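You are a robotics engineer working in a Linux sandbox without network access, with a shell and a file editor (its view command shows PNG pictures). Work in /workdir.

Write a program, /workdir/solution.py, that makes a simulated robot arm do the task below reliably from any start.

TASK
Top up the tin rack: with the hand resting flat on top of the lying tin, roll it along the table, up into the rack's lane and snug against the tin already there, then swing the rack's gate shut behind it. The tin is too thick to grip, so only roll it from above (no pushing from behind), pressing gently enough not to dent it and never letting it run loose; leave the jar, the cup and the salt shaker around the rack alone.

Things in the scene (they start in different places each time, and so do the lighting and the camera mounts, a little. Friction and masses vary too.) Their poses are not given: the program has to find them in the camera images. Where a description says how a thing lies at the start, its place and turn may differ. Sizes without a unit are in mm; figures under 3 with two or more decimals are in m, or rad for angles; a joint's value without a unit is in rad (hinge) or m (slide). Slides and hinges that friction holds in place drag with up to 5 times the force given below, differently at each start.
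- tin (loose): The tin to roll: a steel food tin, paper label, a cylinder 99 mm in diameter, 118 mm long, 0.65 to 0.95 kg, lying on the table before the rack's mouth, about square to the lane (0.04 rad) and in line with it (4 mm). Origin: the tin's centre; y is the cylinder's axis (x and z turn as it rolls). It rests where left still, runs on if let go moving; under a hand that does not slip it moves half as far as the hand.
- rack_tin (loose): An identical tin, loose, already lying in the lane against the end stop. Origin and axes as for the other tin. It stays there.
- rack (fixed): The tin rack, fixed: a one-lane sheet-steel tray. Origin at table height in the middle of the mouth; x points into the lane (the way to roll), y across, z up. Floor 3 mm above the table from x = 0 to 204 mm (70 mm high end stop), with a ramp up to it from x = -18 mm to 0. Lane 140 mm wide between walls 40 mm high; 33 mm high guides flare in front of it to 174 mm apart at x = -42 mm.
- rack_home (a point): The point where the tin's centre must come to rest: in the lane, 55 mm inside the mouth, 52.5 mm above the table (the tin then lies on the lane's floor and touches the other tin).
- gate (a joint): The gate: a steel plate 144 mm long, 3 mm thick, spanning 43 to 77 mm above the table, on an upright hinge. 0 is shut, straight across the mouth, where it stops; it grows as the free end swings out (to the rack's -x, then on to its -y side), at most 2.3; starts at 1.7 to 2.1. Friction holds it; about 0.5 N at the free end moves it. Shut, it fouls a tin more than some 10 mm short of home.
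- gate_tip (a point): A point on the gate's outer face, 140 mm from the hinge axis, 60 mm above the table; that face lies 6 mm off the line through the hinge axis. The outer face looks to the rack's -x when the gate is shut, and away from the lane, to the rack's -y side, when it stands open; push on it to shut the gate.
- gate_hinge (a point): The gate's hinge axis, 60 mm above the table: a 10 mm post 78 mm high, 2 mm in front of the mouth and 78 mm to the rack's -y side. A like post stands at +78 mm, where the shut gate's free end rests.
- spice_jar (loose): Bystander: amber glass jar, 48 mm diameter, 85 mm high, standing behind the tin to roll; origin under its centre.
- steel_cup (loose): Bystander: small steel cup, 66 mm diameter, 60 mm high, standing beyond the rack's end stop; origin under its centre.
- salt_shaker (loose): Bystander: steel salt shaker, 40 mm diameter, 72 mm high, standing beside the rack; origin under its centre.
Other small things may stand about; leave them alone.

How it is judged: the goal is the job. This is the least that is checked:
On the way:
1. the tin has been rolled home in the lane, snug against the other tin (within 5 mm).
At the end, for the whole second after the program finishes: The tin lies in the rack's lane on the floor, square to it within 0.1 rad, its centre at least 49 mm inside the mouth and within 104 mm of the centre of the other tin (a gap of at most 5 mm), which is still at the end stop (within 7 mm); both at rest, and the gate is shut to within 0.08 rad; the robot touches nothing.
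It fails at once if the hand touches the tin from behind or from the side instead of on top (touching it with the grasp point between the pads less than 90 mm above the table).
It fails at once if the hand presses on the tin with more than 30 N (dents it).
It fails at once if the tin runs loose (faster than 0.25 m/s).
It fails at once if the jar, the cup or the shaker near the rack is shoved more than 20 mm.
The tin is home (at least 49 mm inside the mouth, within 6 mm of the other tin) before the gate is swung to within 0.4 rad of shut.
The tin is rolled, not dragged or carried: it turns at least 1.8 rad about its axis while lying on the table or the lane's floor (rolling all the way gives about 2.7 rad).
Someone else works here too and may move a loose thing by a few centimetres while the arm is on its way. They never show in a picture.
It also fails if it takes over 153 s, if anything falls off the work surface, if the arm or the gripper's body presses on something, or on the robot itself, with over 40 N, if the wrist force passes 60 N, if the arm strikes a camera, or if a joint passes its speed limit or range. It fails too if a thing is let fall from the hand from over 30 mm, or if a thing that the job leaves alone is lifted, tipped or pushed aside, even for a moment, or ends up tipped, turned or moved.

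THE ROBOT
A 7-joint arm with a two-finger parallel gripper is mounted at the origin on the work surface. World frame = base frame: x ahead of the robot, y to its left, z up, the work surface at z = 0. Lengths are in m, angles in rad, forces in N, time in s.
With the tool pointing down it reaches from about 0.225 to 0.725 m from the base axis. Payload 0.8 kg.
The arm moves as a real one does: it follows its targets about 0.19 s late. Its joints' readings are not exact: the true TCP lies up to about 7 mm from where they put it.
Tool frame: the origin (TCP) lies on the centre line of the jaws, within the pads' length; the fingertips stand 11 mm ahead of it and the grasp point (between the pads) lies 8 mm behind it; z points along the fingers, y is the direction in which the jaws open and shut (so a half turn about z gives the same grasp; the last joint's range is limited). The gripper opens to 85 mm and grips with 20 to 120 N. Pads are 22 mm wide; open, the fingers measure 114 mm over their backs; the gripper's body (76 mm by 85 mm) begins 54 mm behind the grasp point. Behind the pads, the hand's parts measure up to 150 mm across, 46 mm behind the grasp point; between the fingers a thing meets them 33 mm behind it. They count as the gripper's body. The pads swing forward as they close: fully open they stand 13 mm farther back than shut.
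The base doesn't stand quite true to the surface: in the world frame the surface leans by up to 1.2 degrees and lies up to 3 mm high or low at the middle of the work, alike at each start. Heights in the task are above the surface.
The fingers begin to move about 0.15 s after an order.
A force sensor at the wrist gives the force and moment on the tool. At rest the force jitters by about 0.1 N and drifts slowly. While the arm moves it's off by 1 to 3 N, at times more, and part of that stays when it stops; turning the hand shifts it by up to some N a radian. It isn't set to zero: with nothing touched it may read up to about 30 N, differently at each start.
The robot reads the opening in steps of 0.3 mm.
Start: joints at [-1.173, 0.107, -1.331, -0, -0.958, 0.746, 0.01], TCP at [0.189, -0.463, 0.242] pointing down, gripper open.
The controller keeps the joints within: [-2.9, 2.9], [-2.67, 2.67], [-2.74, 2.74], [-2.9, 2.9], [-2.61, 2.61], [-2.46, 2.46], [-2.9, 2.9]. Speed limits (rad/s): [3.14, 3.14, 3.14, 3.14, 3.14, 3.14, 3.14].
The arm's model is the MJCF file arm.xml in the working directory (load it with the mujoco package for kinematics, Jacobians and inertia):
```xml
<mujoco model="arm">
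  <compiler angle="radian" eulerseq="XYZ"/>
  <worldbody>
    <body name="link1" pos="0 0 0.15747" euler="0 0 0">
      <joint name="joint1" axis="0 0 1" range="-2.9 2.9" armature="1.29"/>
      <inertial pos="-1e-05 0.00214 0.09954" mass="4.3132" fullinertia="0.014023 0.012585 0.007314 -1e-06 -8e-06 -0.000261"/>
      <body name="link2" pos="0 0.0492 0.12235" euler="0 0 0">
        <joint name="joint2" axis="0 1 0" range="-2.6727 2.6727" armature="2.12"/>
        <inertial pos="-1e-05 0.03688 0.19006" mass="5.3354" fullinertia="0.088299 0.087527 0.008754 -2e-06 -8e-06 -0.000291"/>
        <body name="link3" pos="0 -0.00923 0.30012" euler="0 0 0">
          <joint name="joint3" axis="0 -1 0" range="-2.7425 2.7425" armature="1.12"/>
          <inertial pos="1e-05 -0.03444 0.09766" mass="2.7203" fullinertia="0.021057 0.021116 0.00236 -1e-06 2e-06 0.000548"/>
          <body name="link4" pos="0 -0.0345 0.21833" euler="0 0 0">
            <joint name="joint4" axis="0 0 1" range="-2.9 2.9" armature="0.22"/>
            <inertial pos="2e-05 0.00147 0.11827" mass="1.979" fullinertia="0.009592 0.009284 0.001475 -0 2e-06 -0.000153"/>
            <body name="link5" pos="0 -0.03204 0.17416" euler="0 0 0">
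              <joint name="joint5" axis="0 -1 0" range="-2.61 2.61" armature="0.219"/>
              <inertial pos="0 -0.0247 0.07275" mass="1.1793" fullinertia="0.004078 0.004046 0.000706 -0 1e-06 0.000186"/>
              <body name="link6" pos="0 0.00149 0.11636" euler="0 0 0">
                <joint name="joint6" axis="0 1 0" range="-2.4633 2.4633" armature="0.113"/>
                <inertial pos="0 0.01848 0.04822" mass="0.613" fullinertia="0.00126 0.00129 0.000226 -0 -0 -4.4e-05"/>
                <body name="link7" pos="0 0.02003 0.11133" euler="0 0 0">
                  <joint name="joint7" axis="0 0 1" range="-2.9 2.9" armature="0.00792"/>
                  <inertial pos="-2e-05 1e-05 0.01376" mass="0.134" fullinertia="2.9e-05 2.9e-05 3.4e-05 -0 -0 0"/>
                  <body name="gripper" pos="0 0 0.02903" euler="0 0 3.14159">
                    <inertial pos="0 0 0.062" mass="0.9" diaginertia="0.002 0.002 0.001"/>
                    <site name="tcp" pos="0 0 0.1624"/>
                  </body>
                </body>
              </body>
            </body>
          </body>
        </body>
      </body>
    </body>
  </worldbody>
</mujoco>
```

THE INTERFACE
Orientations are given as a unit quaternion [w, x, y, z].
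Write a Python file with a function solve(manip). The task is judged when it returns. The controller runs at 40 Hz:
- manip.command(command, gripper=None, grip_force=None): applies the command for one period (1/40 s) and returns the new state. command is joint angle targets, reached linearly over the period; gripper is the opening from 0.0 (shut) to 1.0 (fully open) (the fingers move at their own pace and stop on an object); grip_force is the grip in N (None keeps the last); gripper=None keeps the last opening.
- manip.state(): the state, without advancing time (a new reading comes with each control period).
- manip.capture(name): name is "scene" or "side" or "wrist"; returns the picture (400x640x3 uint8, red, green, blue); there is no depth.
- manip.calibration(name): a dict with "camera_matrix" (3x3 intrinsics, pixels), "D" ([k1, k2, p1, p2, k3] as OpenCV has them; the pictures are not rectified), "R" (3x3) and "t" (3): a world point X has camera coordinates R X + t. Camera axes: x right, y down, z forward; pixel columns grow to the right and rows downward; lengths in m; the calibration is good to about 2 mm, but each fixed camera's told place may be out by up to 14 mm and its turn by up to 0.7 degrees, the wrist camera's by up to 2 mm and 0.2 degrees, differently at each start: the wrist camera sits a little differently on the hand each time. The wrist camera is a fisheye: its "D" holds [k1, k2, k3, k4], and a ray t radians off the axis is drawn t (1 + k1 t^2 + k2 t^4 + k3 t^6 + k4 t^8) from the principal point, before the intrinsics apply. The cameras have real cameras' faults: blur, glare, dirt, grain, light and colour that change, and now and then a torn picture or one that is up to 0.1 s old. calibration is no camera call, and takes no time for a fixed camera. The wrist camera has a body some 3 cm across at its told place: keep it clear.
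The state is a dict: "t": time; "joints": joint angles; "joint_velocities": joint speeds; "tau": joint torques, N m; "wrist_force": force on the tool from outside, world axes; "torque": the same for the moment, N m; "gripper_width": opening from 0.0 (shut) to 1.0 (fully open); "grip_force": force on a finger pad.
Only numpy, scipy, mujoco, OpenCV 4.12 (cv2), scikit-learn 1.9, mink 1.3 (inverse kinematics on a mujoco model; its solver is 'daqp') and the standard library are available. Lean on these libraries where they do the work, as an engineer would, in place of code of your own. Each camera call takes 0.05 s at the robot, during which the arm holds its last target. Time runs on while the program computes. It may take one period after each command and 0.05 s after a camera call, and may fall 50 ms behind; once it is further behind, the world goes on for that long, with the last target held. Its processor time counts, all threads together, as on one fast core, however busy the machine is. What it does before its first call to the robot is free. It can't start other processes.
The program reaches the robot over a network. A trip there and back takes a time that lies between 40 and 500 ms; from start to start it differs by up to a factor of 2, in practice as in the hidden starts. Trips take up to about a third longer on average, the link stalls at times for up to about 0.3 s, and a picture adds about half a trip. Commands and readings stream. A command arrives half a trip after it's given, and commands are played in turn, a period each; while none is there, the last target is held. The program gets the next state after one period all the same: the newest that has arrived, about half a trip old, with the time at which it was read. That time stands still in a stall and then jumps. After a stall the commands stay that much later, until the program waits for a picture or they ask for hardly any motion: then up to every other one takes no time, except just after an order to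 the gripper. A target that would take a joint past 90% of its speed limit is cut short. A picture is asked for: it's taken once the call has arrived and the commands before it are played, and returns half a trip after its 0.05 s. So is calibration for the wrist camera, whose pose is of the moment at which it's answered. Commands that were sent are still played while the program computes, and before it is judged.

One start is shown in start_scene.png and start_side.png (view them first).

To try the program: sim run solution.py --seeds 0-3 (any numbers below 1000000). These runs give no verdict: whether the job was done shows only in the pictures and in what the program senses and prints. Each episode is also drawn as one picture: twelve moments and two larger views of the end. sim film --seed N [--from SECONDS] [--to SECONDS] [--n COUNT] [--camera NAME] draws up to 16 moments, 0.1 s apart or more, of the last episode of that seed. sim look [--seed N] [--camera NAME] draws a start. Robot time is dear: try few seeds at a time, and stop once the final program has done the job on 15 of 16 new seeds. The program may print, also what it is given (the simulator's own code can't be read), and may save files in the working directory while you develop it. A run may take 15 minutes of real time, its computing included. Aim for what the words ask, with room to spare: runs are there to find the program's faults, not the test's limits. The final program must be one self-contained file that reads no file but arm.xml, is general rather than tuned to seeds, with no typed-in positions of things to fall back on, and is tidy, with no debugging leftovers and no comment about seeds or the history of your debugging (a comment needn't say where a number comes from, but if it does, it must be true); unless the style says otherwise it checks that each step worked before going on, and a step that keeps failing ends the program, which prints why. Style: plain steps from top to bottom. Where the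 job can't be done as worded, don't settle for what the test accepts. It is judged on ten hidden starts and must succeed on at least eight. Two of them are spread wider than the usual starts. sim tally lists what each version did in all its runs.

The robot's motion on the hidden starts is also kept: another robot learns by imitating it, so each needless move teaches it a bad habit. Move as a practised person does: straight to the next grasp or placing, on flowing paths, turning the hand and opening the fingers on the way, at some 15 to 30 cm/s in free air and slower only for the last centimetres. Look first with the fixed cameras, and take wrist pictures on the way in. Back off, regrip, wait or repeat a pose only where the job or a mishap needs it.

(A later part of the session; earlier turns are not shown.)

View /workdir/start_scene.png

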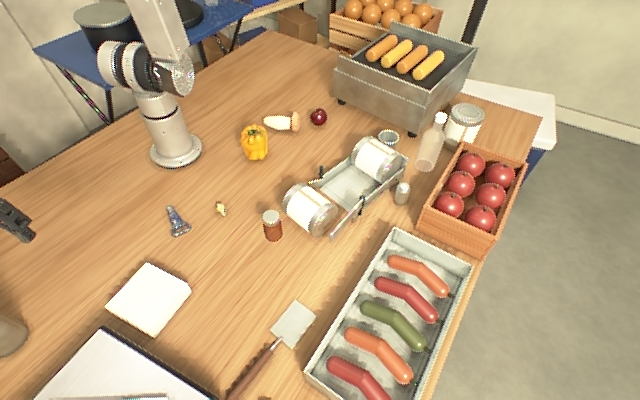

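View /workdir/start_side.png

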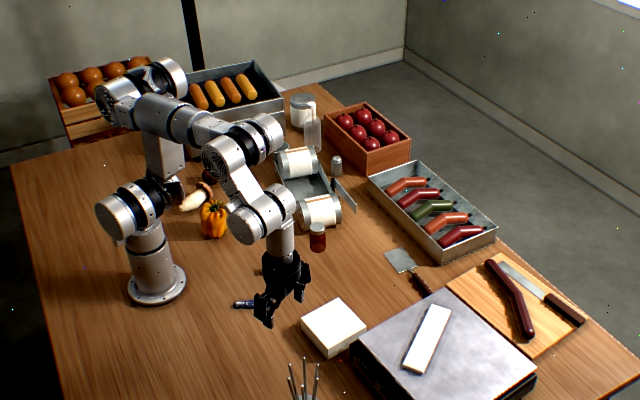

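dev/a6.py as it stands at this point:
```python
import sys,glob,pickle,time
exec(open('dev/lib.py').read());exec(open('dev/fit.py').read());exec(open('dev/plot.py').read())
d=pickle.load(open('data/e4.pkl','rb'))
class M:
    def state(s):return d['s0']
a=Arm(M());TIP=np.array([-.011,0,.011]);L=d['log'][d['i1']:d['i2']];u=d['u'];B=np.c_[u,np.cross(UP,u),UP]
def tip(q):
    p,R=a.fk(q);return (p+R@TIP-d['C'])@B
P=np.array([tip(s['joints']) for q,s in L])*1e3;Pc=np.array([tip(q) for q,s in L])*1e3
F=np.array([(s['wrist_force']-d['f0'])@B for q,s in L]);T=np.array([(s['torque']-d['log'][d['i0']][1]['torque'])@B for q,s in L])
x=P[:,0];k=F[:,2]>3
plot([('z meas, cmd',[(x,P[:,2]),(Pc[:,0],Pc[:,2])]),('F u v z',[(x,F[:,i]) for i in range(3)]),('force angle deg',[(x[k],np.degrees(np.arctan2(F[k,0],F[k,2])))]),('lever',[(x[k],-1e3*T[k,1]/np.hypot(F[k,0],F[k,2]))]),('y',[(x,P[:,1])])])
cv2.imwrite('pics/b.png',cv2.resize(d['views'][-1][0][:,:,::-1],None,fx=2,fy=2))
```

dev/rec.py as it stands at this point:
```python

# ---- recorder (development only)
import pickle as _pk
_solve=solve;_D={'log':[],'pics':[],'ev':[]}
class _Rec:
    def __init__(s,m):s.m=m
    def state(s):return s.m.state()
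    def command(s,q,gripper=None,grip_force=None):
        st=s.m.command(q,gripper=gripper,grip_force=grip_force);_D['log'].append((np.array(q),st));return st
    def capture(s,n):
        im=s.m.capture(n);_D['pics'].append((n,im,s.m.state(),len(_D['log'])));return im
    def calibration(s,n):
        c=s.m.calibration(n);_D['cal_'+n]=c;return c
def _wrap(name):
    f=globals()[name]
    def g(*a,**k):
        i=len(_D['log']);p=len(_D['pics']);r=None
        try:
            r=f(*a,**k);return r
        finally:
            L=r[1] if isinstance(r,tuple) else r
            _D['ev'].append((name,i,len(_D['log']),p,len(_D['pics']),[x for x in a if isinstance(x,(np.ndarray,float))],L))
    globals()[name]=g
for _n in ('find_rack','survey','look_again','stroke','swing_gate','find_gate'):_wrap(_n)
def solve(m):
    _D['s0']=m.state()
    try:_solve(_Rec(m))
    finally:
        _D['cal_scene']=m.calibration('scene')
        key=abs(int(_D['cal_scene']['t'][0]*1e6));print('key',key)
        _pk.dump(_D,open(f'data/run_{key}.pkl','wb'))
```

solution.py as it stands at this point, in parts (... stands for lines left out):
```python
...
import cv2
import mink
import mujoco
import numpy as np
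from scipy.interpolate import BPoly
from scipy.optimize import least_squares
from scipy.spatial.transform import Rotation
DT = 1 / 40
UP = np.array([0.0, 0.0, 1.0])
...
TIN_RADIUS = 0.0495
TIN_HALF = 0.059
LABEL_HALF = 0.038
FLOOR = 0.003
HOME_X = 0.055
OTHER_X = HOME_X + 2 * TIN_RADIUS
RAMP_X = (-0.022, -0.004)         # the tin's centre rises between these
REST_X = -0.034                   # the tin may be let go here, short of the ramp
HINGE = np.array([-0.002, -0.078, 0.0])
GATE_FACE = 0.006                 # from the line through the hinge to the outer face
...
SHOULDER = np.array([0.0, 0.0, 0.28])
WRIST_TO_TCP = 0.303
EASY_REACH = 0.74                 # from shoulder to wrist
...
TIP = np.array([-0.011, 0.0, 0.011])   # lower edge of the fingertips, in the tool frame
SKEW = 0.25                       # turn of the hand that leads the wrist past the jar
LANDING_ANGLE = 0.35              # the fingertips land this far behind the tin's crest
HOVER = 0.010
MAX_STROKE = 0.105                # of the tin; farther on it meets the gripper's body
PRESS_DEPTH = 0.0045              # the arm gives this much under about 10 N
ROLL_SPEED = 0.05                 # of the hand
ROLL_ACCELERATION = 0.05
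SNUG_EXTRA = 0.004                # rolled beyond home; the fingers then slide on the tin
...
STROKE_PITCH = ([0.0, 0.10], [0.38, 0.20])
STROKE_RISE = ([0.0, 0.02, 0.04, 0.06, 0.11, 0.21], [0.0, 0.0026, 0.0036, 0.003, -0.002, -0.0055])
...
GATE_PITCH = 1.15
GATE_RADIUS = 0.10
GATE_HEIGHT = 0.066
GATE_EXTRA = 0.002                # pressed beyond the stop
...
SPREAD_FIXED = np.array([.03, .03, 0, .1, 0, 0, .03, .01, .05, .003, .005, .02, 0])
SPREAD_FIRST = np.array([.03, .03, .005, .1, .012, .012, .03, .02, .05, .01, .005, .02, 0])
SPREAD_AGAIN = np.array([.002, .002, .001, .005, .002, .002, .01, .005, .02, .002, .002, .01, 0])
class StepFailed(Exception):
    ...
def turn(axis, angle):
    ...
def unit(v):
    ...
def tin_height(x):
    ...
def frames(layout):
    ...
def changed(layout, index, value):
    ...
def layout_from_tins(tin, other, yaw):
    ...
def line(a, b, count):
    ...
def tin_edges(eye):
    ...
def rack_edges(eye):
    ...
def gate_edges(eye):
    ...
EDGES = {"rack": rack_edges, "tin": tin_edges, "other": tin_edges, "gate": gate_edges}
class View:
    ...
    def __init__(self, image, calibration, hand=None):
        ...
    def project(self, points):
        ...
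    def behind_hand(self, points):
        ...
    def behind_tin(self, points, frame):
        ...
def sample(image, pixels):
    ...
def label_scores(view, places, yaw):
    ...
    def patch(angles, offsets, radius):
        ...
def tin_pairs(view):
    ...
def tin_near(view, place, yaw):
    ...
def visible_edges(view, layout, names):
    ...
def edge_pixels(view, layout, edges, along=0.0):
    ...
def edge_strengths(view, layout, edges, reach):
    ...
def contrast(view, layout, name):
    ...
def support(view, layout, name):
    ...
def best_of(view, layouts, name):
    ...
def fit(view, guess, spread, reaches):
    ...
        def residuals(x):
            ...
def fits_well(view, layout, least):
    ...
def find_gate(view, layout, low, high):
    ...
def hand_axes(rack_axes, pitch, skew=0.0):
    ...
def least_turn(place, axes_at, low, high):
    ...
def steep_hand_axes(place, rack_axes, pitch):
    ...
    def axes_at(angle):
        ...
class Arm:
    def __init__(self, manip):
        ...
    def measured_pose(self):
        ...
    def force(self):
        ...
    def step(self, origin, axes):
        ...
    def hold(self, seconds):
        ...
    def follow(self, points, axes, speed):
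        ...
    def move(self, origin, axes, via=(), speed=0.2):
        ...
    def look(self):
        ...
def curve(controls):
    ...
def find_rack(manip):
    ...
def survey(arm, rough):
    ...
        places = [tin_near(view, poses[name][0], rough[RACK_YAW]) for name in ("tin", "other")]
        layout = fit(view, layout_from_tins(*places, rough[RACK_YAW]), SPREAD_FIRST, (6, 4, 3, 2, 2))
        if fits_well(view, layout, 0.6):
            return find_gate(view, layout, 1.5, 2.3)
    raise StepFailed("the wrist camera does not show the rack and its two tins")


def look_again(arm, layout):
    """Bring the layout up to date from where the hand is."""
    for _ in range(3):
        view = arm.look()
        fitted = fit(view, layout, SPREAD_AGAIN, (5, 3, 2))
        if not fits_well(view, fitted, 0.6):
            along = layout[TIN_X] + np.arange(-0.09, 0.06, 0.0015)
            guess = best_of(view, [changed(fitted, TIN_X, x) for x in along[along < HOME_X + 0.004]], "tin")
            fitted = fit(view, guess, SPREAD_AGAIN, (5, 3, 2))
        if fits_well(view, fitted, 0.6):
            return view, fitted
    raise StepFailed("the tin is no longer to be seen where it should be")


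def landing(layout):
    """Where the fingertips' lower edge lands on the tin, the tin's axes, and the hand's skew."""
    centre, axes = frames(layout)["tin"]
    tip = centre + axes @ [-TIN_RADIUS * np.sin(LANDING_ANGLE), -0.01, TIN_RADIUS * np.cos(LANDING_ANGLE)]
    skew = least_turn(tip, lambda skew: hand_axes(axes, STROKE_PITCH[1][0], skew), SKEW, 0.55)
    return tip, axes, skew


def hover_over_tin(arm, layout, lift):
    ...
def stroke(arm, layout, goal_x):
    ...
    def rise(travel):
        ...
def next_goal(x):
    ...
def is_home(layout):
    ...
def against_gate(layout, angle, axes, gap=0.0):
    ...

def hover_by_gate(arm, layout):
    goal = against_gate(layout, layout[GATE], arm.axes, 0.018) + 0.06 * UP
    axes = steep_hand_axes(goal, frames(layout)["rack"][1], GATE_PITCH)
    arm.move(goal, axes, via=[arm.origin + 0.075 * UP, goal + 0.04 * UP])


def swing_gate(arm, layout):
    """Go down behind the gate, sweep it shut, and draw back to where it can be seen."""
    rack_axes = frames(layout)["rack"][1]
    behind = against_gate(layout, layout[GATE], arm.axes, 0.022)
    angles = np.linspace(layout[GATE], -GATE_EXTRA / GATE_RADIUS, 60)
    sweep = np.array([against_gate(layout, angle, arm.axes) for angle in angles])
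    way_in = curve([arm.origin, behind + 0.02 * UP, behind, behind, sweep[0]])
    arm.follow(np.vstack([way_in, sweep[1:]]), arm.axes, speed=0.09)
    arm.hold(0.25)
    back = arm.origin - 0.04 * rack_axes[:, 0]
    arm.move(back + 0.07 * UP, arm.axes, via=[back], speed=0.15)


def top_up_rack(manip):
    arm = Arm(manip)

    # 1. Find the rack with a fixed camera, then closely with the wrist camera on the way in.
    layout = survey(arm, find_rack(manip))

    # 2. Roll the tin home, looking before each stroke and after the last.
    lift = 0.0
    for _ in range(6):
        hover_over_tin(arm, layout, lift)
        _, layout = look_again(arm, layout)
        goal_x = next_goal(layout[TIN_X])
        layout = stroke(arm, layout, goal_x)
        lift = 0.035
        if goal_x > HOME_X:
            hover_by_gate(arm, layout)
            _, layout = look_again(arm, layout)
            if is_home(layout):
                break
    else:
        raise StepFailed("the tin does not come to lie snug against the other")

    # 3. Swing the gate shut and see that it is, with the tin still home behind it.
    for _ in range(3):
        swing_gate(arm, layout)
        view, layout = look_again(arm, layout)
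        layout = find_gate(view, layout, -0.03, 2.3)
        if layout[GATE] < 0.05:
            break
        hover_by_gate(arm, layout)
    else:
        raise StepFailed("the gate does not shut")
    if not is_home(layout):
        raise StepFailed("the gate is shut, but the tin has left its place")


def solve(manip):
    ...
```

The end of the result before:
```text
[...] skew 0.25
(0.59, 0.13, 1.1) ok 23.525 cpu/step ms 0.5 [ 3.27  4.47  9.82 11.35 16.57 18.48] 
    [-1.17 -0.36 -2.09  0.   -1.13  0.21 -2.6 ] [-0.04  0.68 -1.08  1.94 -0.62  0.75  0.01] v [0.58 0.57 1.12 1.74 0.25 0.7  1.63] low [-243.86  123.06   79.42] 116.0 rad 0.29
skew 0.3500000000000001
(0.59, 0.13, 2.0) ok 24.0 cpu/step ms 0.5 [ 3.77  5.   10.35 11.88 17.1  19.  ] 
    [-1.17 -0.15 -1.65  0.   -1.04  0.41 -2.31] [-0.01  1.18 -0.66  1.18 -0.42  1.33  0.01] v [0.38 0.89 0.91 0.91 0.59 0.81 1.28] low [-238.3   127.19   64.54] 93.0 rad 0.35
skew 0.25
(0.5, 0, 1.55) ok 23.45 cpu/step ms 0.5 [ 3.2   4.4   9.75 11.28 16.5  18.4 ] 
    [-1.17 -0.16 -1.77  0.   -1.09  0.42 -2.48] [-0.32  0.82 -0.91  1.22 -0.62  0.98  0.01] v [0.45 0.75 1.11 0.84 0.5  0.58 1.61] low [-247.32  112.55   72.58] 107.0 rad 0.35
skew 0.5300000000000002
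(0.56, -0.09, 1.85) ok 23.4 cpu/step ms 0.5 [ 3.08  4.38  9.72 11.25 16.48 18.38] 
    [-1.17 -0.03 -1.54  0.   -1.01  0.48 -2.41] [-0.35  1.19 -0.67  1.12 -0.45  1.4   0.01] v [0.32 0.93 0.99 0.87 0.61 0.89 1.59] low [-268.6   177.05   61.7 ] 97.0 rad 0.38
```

```bash
cd /workdir; sed -i 's/skew), SKEW, 0.55)/skew), SKEW, 0.8)/' solution.py
cat > dev/run.sh <<'E'
cd /workdir; cat solution.py dev/rec.py > dev/t.py; sim run dev/t.py --seeds $1 | tee /tmp/last.txt | grep -v drawn; grep drawn /tmp/last.txt | tail -1
python dev/an.py $(grep -o 'key [0-9]*' /tmp/last.txt | cut -d' ' -f2)
E
cat > dev/an.py <<'E'
import sys,pickle;sys.path.insert(0,'.')
from solution import *
exec(open('dev/plot.py').read())
np.set_printoptions(precision=1,suppress=True,linewidth=220)
def load(key):
    D=pickle.load(open(f'data/run_{key}.pkl','rb'))
    class M:
        def state(s):return D['s0']
        def calibration(s,n):return D['cal_wrist']
    return D,Arm(M())
def pose(a,q):
    a.state={'joints':q};return a.measured_pose()
def view_of(D,a,i):
    n,im,st,_=D['pics'][i]
    if n!='wrist':return View(im,D['cal_'+n]),im
    o,ax=pose(a,st['joints']);R=a.mount[0]@ax.T
    return View(im,dict(a.lens,R=R,t=a.mount[1]-R@o),(o,ax,.085*st['gripper_width'])),im
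def draw(v,im,L,z=1.6):
    c=v.project(frames(L)['rack'][0]+[0,0,.05]);x0=int(np.clip(c[0]-150,0,340));y0=int(np.clip(c[1]-150,0,100))
    o=cv2.resize(im[y0:y0+300,x0:x0+300,::-1],None,fx=z,fy=z,interpolation=cv2.INTER_CUBIC)
    for p in edge_pixels(v,L,visible_edges(v,L,EDGES)):
        p=np.round((p-[x0,y0]+.5)*z-.5).astype(int)
        if 0<=p.min() and p.max()<o.shape[0]-1:o[p[1]:p[1]+2,p[0]:p[0]+2]=(0,0,255)
    return o
if __name__=='__main__':
  rows=[];Z=[];FZ=[];FX=[];FY=[];G=[]
  for key in sys.argv[1:]:
    D,a=load(key);row=[];print(key);last=None
    for name,i,j,p,p2,args,L in D['ev']:
        if name in('find_rack','survey','look_again') and L is not None:
            v,im=view_of(D,a,p2-1);print('  %-10s'%name,p2-p,L*1e3,(np.array([support(v,L,n) for n in EDGES])*100).astype(int))
            if name!='find_rack':row.append(draw(v,im,L))
        elif name in('survey','look_again'):
            v,im=view_of(D,a,p2-1);row.append(draw(v,im,args[0]));print('  FAILED',name)
        if name=='find_gate':print('  gate %.3f'%L[GATE])
        if name=='stroke':
            st,ax,sk=landing(args[0]);lg=D['log'][i:j];f0=np.mean([s['wrist_force'] for q,s in D['log'][i-4:i]],0)
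            PP=[pose(a,s['joints']) for q,s in lg];P=np.array([(o+r@TIP-st)@ax for o,r in PP])*1e3;F=np.array([(s['wrist_force']-f0)@ax for q,s in lg])
            gz=min((o-.008*r[:,2]-args[0][:3])@ax[:,2] for o,r in PP)*1e3
            k=P[:,0]>3;ff=np.array([np.interp(x/1e3,*STROKE_RISE)+tin_height(args[0][TIN_X]+x/2e3)-tin_height(args[0][TIN_X]) for x in P[:,0]])*1e3
            Z.append((P[k,0],(P[:,2]-ff)[k]));FZ.append((P[:,0],F[:,2]));FX.append((P[:,0],F[:,0]));FY.append((P[:,0],F[:,1]))
            if k.any():print('  stroke to %.1f skew %.2f Fz %.1f..%.1f Fx %.1f Fy %.1f grasp z %.0f  %.1fs'%(L[TIN_X]*1e3,sk,F[k,2].min(),F[:,2].max(),F[:,0].min(),abs(F[:,1]).max(),gz,(j-i)/40))
        if name=='swing_gate':
            lg=D['log'][i:j];f0=lg[0][1]['wrist_force'];F=np.array([np.linalg.norm(s['wrist_force']-f0) for q,s in lg]);G.append((np.arange(len(F))/40,F));print('  gate force %.1f'%F.max())
    row=(row+[np.zeros((480,480,3),np.uint8)]*5)[:5];rows.append(np.hstack(row))
  cv2.imwrite('pics/b.png',np.vstack(rows[-4:]))
  if Z:plot([('z-ff',Z),('Fz',FZ),('Fx',FX),('Fy',FY)]+([('gate',G)] if G else []))
E
bash dev/run.sh 1-2
```

View /workdir/pics/a.png

View /workdir/pics/b.png

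```text
seed 1: ran (33.51 s, 0.47 s of it while the program computed)
  peaks (forces smoothed over 0.04 s; joint_speed as a share of its limit): {'wrist_N': 13.04, 'joint_speed': 0.47}
  printed:
    The tin is home and the gate is shut.
    key 474192
seed 2: ran (31.98 s, 0.57 s of it while the program computed)
  peaks (forces smoothed over 0.04 s; joint_speed as a share of its limit): {'wrist_N': 13.33, 'joint_speed': 0.48}
  printed:
    Stopped: the gate is shut, but the tin has left its place
    key 463670
2 run
seed 2 drawn, picture: /workdir/pics/film_11_2.png
474192
  find_rack  1 [ 538.7   35.2    0.  1813.     0.     0.  -111.3    1.     0.9  152.5   -0.9    0.7 1900. ] [89 94 97  2]
  gate 1.830
  survey     1 [ 533.4   42.5   -0.4 1810.8   -8.9  -12.3 -112.3   -2.7    9.   154.5    0.1    4.  1830. ] [ 91 100  98  96]
  look_again 1 [ 532.7   41.7   -0.7 1808.3   -9.1  -12.6 -112.4   -2.4    4.3  154.7   -0.4    6.2 1830. ] [81 92 96 95]
  stroke to -34.0 skew 0.25 Fz 9.3..12.7 Fx -3.4 Fy 1.9 grasp z 108  6.0s
  look_again 1 [ 532.9   41.6   -1.6 1806.4  -10.3  -13.2  -38.4   -1.7    9.   154.6    0.3    8.  1830. ] [79 88 98  0]
  stroke to 55.0 skew 0.25 Fz -0.4..12.8 Fx -2.6 Fy 1.3 grasp z 111  6.5s
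  look_again 1 [ 533.9   41.2   -0.6 1808.2  -10.6  -13.2   57.8   -1.8   14.8  153.5   -1.4   12.3 1830. ] [79 93 93 94]
  gate force 3.3
  look_again 1 [ 534.3   42.1    0.1 1811.3  -10.2  -13.5   57.4   -1.3   17.   154.8   -0.4   12.5 1830. ] [81 92 96 50]
  gate 0.030
463670
  find_rack  1 [ 487.    72.2    0.  1353.7    0.     0.   -96.8   -1.   -33.2  152.4   -4.8   -0.8 1900. ] [83 85 86 65]
  gate 1.935
  survey     1 [ 497.    63.    -0.6 1343.1  -11.3   -0.9  -96.4   -0.1   -9.5  154.5    3.     8.  1935. ] [ 89  96  97 100]
  look_again 1 [ 495.8   63.5   -0.1 1341.7  -11.7   -1.2  -96.8    1.2   -9.1  154.5    3.2    9.6 1935. ] [82 83 98 80]
  stroke to -34.0 skew 0.25 Fz 6.9..11.3 Fx -2.5 Fy 1.5 grasp z 108  5.3s
  look_again 1 [ 496.4   60.7   -2.  1340.7  -14.1   -1.7  -40.4   -0.1   -8.7  154.6    3.2   13.1 1935. ] [86 95 98  0]
  stroke to 55.0 skew 0.25 Fz -0.3..11.1 Fx -1.9 Fy 2.2 grasp z 111  6.4s
  look_again 1 [ 497.    63.3   -2.4 1352.7  -14.4   -1.4   53.6   -3.4   -6.7  155.    -0.9   14.2 1935. ] [85 95 94 90]
  gate force 3.4
  look_again 1 [ 498.6   62.7   -0.1 1349.1  -13.4   -1.5   52.3   -1.5    6.5  154.4    1.5   13.1 1935. ] [87 89 97 58]
  gate 0.030
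```

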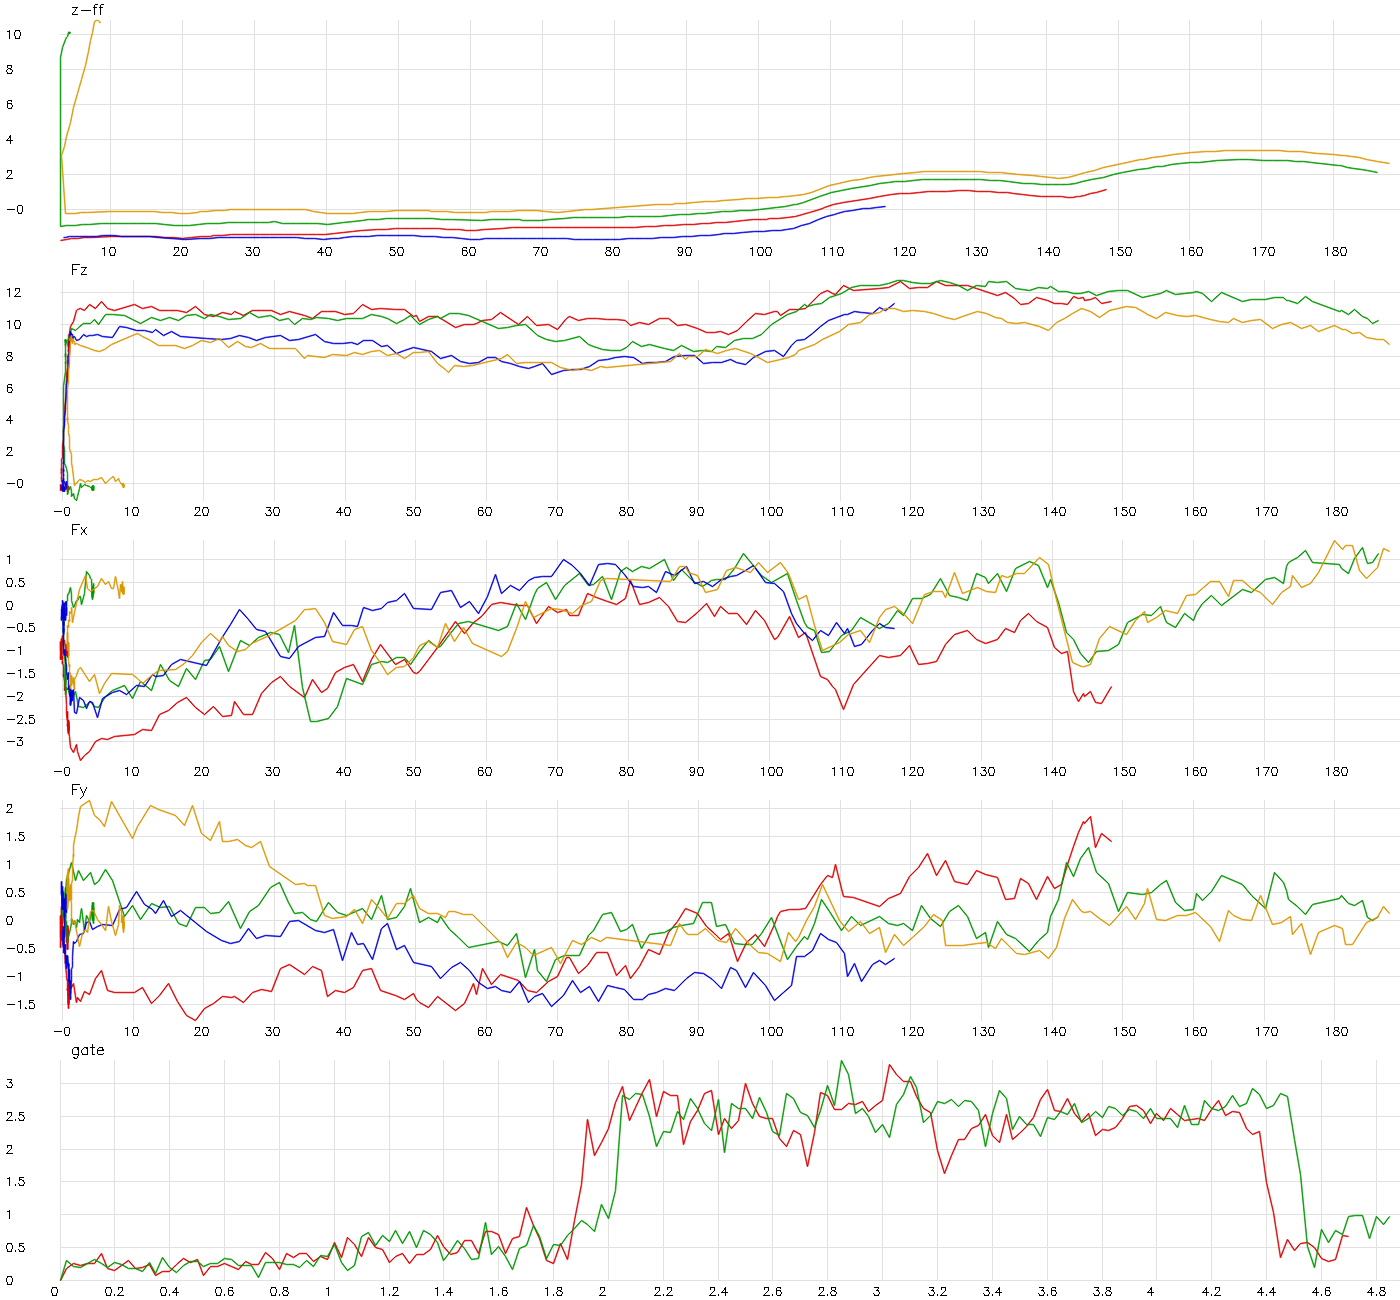

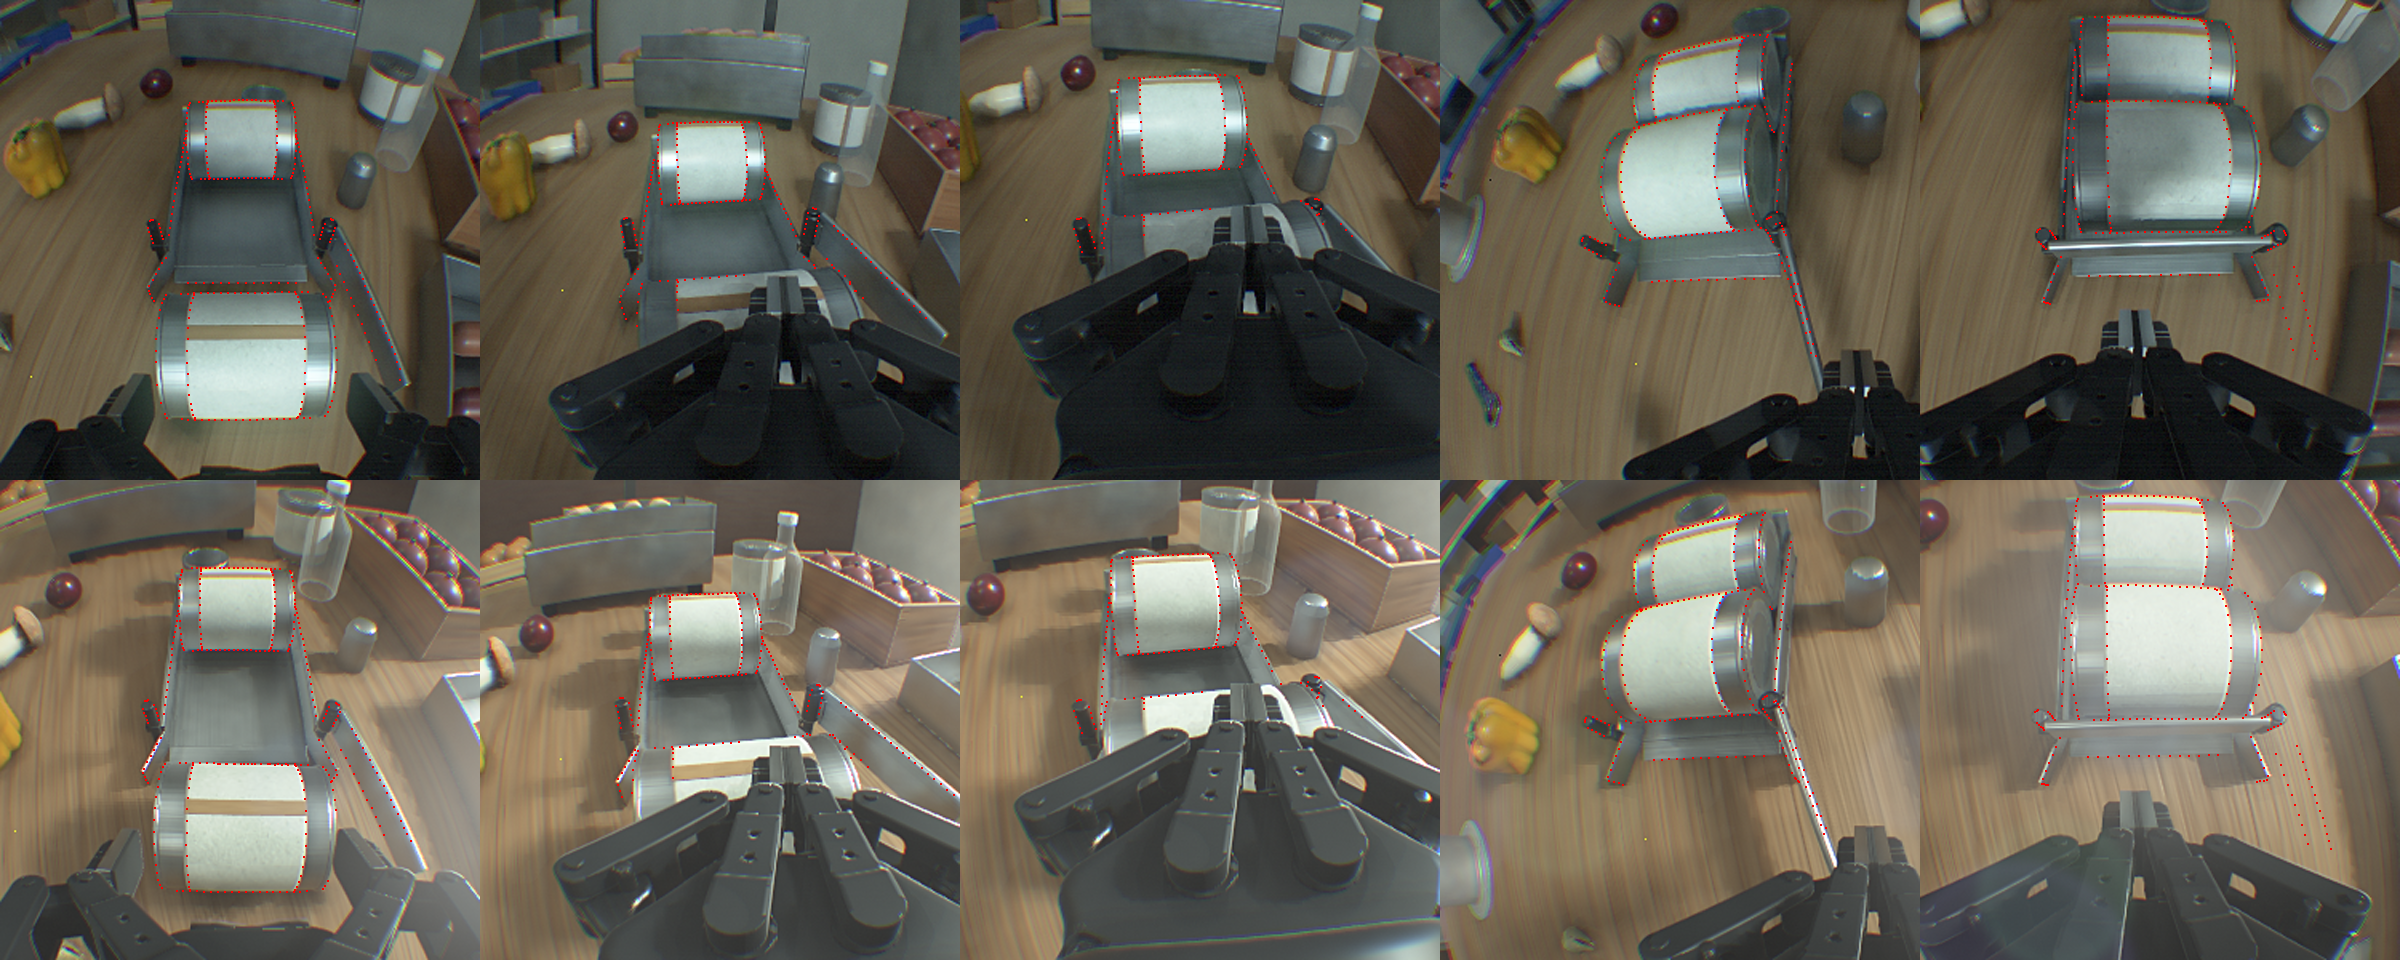

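```bash
cd /workdir; cat > dev/a8.py <<'E'
import sys;sys.path.insert(0,'dev')
from an import *
ims=[]
for key in sys.argv[1:]:
    D,a=load(key)
    for name,i,j,p,p2,args,L in D['ev']:
        if name=='stroke':
            st,ax,sk=landing(args[0]);f0=np.mean([s['wrist_force'] for q,s in D['log'][i-4:i]],0);print(key,'len',2*(args[1]-args[0][TIN_X])*1e3)
            for q,s in D['log'][j-15:j+45:3]:
                o,r=pose(a,s['joints']);oc,rc=pose(a,q);print('   %.2f'%s['t'],(oc+rc@TIP-st)@ax*1e3,(o+r@TIP-st)@ax*1e3,(s['wrist_force']-f0)@ax)
    for name,i,j,p,p2,args,L in [e for e in D['ev'] if e[0]=='look_again'][-2:]:
        v,im=view_of(D,a,p2-1);ims.append(draw(v,im,L,3.2))
cv2.imwrite('pics/b.png',np.vstack([np.hstack(ims[:2]),np.hstack(ims[2:4])]))
E
python dev/a8.py 474192 463670
```

View /workdir/pics/b.png

```text
474192 len 156.76659590189234
   13.72 [156.3  -1.7  -7.2] [136.7   0.2  -2.1] [-0.2  0.7 11.3]
   13.81 [156.8  -1.7  -7.3] [140.4   0.2  -2.3] [-0.9  0.6 11.3]
   13.86 [156.8  -1.7  -7.3] [142.2   0.2  -2.4] [-1.   1.  11.2]
   13.93 [156.8  -1.7  -7.3] [144.4   0.1  -2.5] [-1.9  1.8 11.6]
   13.99 [156.8  -1.7  -7.3] [146.2   0.   -2.4] [-2.1  1.3 11.7]
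   14.08 [156.8  -1.7  -7.3] [149.2   0.   -2.2] [-1.6  1.2 11.6]
   14.16 [156.8  -1.7  -6.7] [151.3   0.   -2.1] [-1.4  1.2 11.7]
   14.21 [156.5  -1.7  -4.6] [152.4   0.   -2. ] [-1.5  1.3 11.5]
   14.28 [155.4  -1.7  -0.4] [153.9   0.   -2. ] [-1.3  1.4 11.4]
   14.40 [152.   -1.7   5.4] [155.7   0.   -1.9] [-1.2  1.3 11.2]
   14.47 [145.3  -1.6  11.3] [156.3   0.1  -1.9] [-0.9  1.3 11. ]
   14.54 [135.7  -1.4  16. ] [156.7   0.   -1.9] [-1.1  1.1 11.3]
   14.60 [124.4  -1.2  19. ] [156.8   0.   -1.9] [-1.2  1.1 11.1]
   14.71 [112.6  -1.   20.3] [156.9   0.   -1.9] [-1.2  1.1 11.1]
   14.78 [101.4  -0.7  20.2] [156.9   0.   -1.9] [-1.2  1.2 10.7]
   14.82 [91.7 -0.5 18.8] [156.9  -0.   -1.9] [-1.4  1.3 10.5]
   14.92 [84.4 -0.3 16.5] [156.6  -0.2  -2.2] [-0.7  1.8  6.9]
   14.97 [79.9 -0.2 13.6] [155.9  -0.4  -2.6] [-0.7  1.5  4.1]
   15.04 [78.4 -0.1 11.1] [153.5  -1.6  -3. ] [-1.2 -0.6 -1.9]
   15.13 [78.3 -0.1 10.1] [149.8  -1.    3.2] [-0.5  0.2 -0.7]
474192 len 194.82388814865485
   22.52 [194.2   0.4  -3.7] [172.7  -0.2   1.6] [ 0.5  0.7 11.7]
   22.54 [194.8   0.4  -3.7] [173.5  -0.2   1.5] [ 0.9  0.4 11.5]
   22.62 [194.8   0.4  -3.7] [176.9  -0.2   1.3] [ 0.9  0.3 11.4]
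   22.74 [194.8   0.4  -3.7] [181.8  -0.2   0.9] [ 0.7  0.3 10.6]
   22.82 [194.8   0.4  -3.7] [184.6  -0.2   0.6] [ 0.9  0.1 10.3]
   22.90 [194.8   0.4  -3.7] [186.8  -0.2   0.3] [ 1. -0. 10.]
   22.97 [194.8   0.4  -3.3] [188.3  -0.3   0.1] [-0.2  0.4 10. ]
   23.04 [194.7   0.4  -1.9] [189.3  -0.8  -0.2] [-0.3  0.4  9.2]
   23.11 [194.2   0.3   1.3] [190.1  -1.   -0.4] [-3.3  1.3  9.7]
   23.20 [192.7  -0.3   6.3] [190.2  -1.1  -0.5] [-5.4  2.1  9.9]
   23.27 [189.2  -1.9  13.1] [190.3  -1.1  -0.5] [-6.   2.5  9.7]
   23.31 [182.8  -5.   20.5] [190.3  -1.2  -0.5] [-6.5  2.6  9.7]
   23.38 [173.1  -9.7  27.7] [190.4  -1.2  -0.5] [-6.6  2.5  9.8]
   23.47 [160.4 -15.9  33.8] [190.4  -1.2  -0.6] [-6.8  2.6  9.8]
   23.57 [145.4 -23.3  38.9] [190.4  -1.2  -0.6] [-6.6  2.9  8.7]
   23.64 [128.4 -31.7  42.6] [190.4  -1.3  -0.7] [-6.6  3.3  6.6]
   23.72 [110.  -40.8  45.2] [190.2  -1.3  -0.6] [-4.7  2.7  3.9]
   23.79 [ 90.8 -50.3  46.8] [190.2  -1.4  -0.3] [-3.   1.7  1.8]
   23.88 [ 71.3 -59.9  47.2] [190.   -1.5   0.6] [-0.  -0.4 -1.6]
   23.96 [ 52.  -69.5  46.8] [189.9  -0.5   7.2] [ 1.5  0.5 -0.8]
463670 len 125.59127140340374
   12.27 [125.1  -1.3  -8.4] [103.1  -0.9  -2.5] [-0.2 -1.1  8.7]
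   12.33 [125.6  -1.4  -8.3] [106.1  -0.9  -2.6] [-0.8 -0.5  9.4]
   12.41 [125.6  -1.4  -8.2] [109.5  -0.9  -2.4] [-0.4 -0.4 10.4]
   12.47 [125.6  -1.4  -8.2] [112.1  -0.9  -2.2] [-0.9 -0.8 10.8]
   12.56 [125.6  -1.4  -8.2] [115.5  -0.9  -2.1] [-0.4 -0.7 11.1]
   12.65 [125.6  -1.4  -8.2] [118.5  -0.9  -2.1] [-0.3 -0.7 11.3]
   12.71 [125.6  -1.4  -7.6] [120.2  -0.9  -2.1] [-0.3 -0.8 11.5]
   12.80 [125.3  -1.4  -5.3] [122.4  -0.9  -2.1] [ 0.4 -0.8 11.1]
   12.88 [124.2  -1.4  -0.7] [123.9  -0.9  -2.2] [ 0.3 -0.5 11.2]
   12.93 [120.9  -1.4   5.6] [124.6  -0.9  -2.2] [ 0.1 -0.5 11. ]
   12.96 [114.4  -1.2  12. ] [125.1  -0.9  -2.2] [ 0.2 -1.  10.9]
   13.08 [104.9  -1.   16.8] [126.1  -1.   -2.2] [ 0.2 -0.8 10.4]
   13.17 [94.1 -0.8 19.5] [126.4  -1.   -2.3] [ 0.2 -0.6 10.9]
   13.24 [83.3 -0.6 20. ] [126.5  -1.   -2.3] [ 0.2 -0.4 10.3]
   13.29 [74.  -0.3 18.8] [126.4  -1.   -2.3] [ 0.4 -0.4 10. ]
   13.38 [67.1 -0.2 16.2] [126.1  -1.1  -2.5] [ 0.4 -0.   7.4]
   13.46 [63.6 -0.1 12.9] [124.8  -1.2  -2.9] [-0.1  0.3  4. ]
   13.55 [62.7 -0.1 10.7] [122.   -1.1  -3. ] [ 0.2  0.3 -2.1]
   13.58 [62.7 -0.1 10. ] [120.6  -0.7  -1.1] [-0.   0.6 -1.3]
   13.66 [62.7 -0.1 10. ] [115.4  -1.1   4.7] [ 0.3 -0.3 -0.2]
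463670 len 198.88864771572483
   20.88 [198.2   0.9  -3.3] [172.4  -0.7   2.2] [ 0.3 -0.  10. ]
   20.94 [198.8   0.9  -3.3] [175.3  -0.7   2. ] [ 0.4 -0.   9.7]
   21.04 [198.9   0.9  -3.3] [180.   -0.7   1.7] [ 1.4 -0.1  9.9]
   21.10 [198.9   0.9  -3.3] [182.5  -0.8   1.5] [ 1.3 -0.4  9.4]
   21.19 [198.9   0.9  -3.3] [186.   -0.8   1.1] [0.8 0.1 9. ]
   21.28 [198.9   0.9  -3.3] [189.1  -0.8   0.7] [ 1.1 -0.1  8.5]
   21.34 [198.8   0.9  -2.9] [190.9  -0.9   0.6] [ 0.8 -0.3  8.2]
   21.42 [198.7   0.9  -1.5] [192.8  -0.9   0.3] [-0.1 -0.2  8. ]
   21.51 [198.3   0.8   1.5] [194.3  -1.    0. ] [-4.8  1.8  8.7]
   21.57 [196.9   0.2   6.4] [194.7  -1.3  -0. ] [-7.4  2.5  8.5]
   21.64 [193.7  -1.4  13. ] [195.3  -1.7   0. ] [-9.1  2.8  8.6]
   21.70 [187.7  -4.5  20.4] [195.8  -2.    0.3] [-9.2  2.5  9.1]
   21.79 [178.6  -9.4  27.5] [196.2  -2.3   0.5] [-9.3  2.7  9.1]
   21.88 [166.6 -15.9  33.7] [196.4  -2.5   0.6] [-9.7  2.5  9.4]
   21.92 [152.3 -23.7  38.7] [196.4  -2.5   0.6] [-9.5  2.3  9.2]
   22.02 [136.1 -32.6  42.5] [196.5  -2.6   0.7] [-8.4  2.4  7.9]
   22.09 [118.6 -42.3  45.2] [196.3  -2.6   0.7] [-5.9  1.1  6.1]
   22.16 [100.2 -52.4  46.9] [196.   -2.4   0.9] [-1.6 -0.2  3.3]
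   22.23 [ 81.4 -62.9  47.4] [194.8  -1.9   1.1] [-0.1 -1.3 -0.3]
   22.28 [ 62.7 -73.2  47.1] [193.5  -0.2   2.9] [ 0.1  0.7 -0.7]
```

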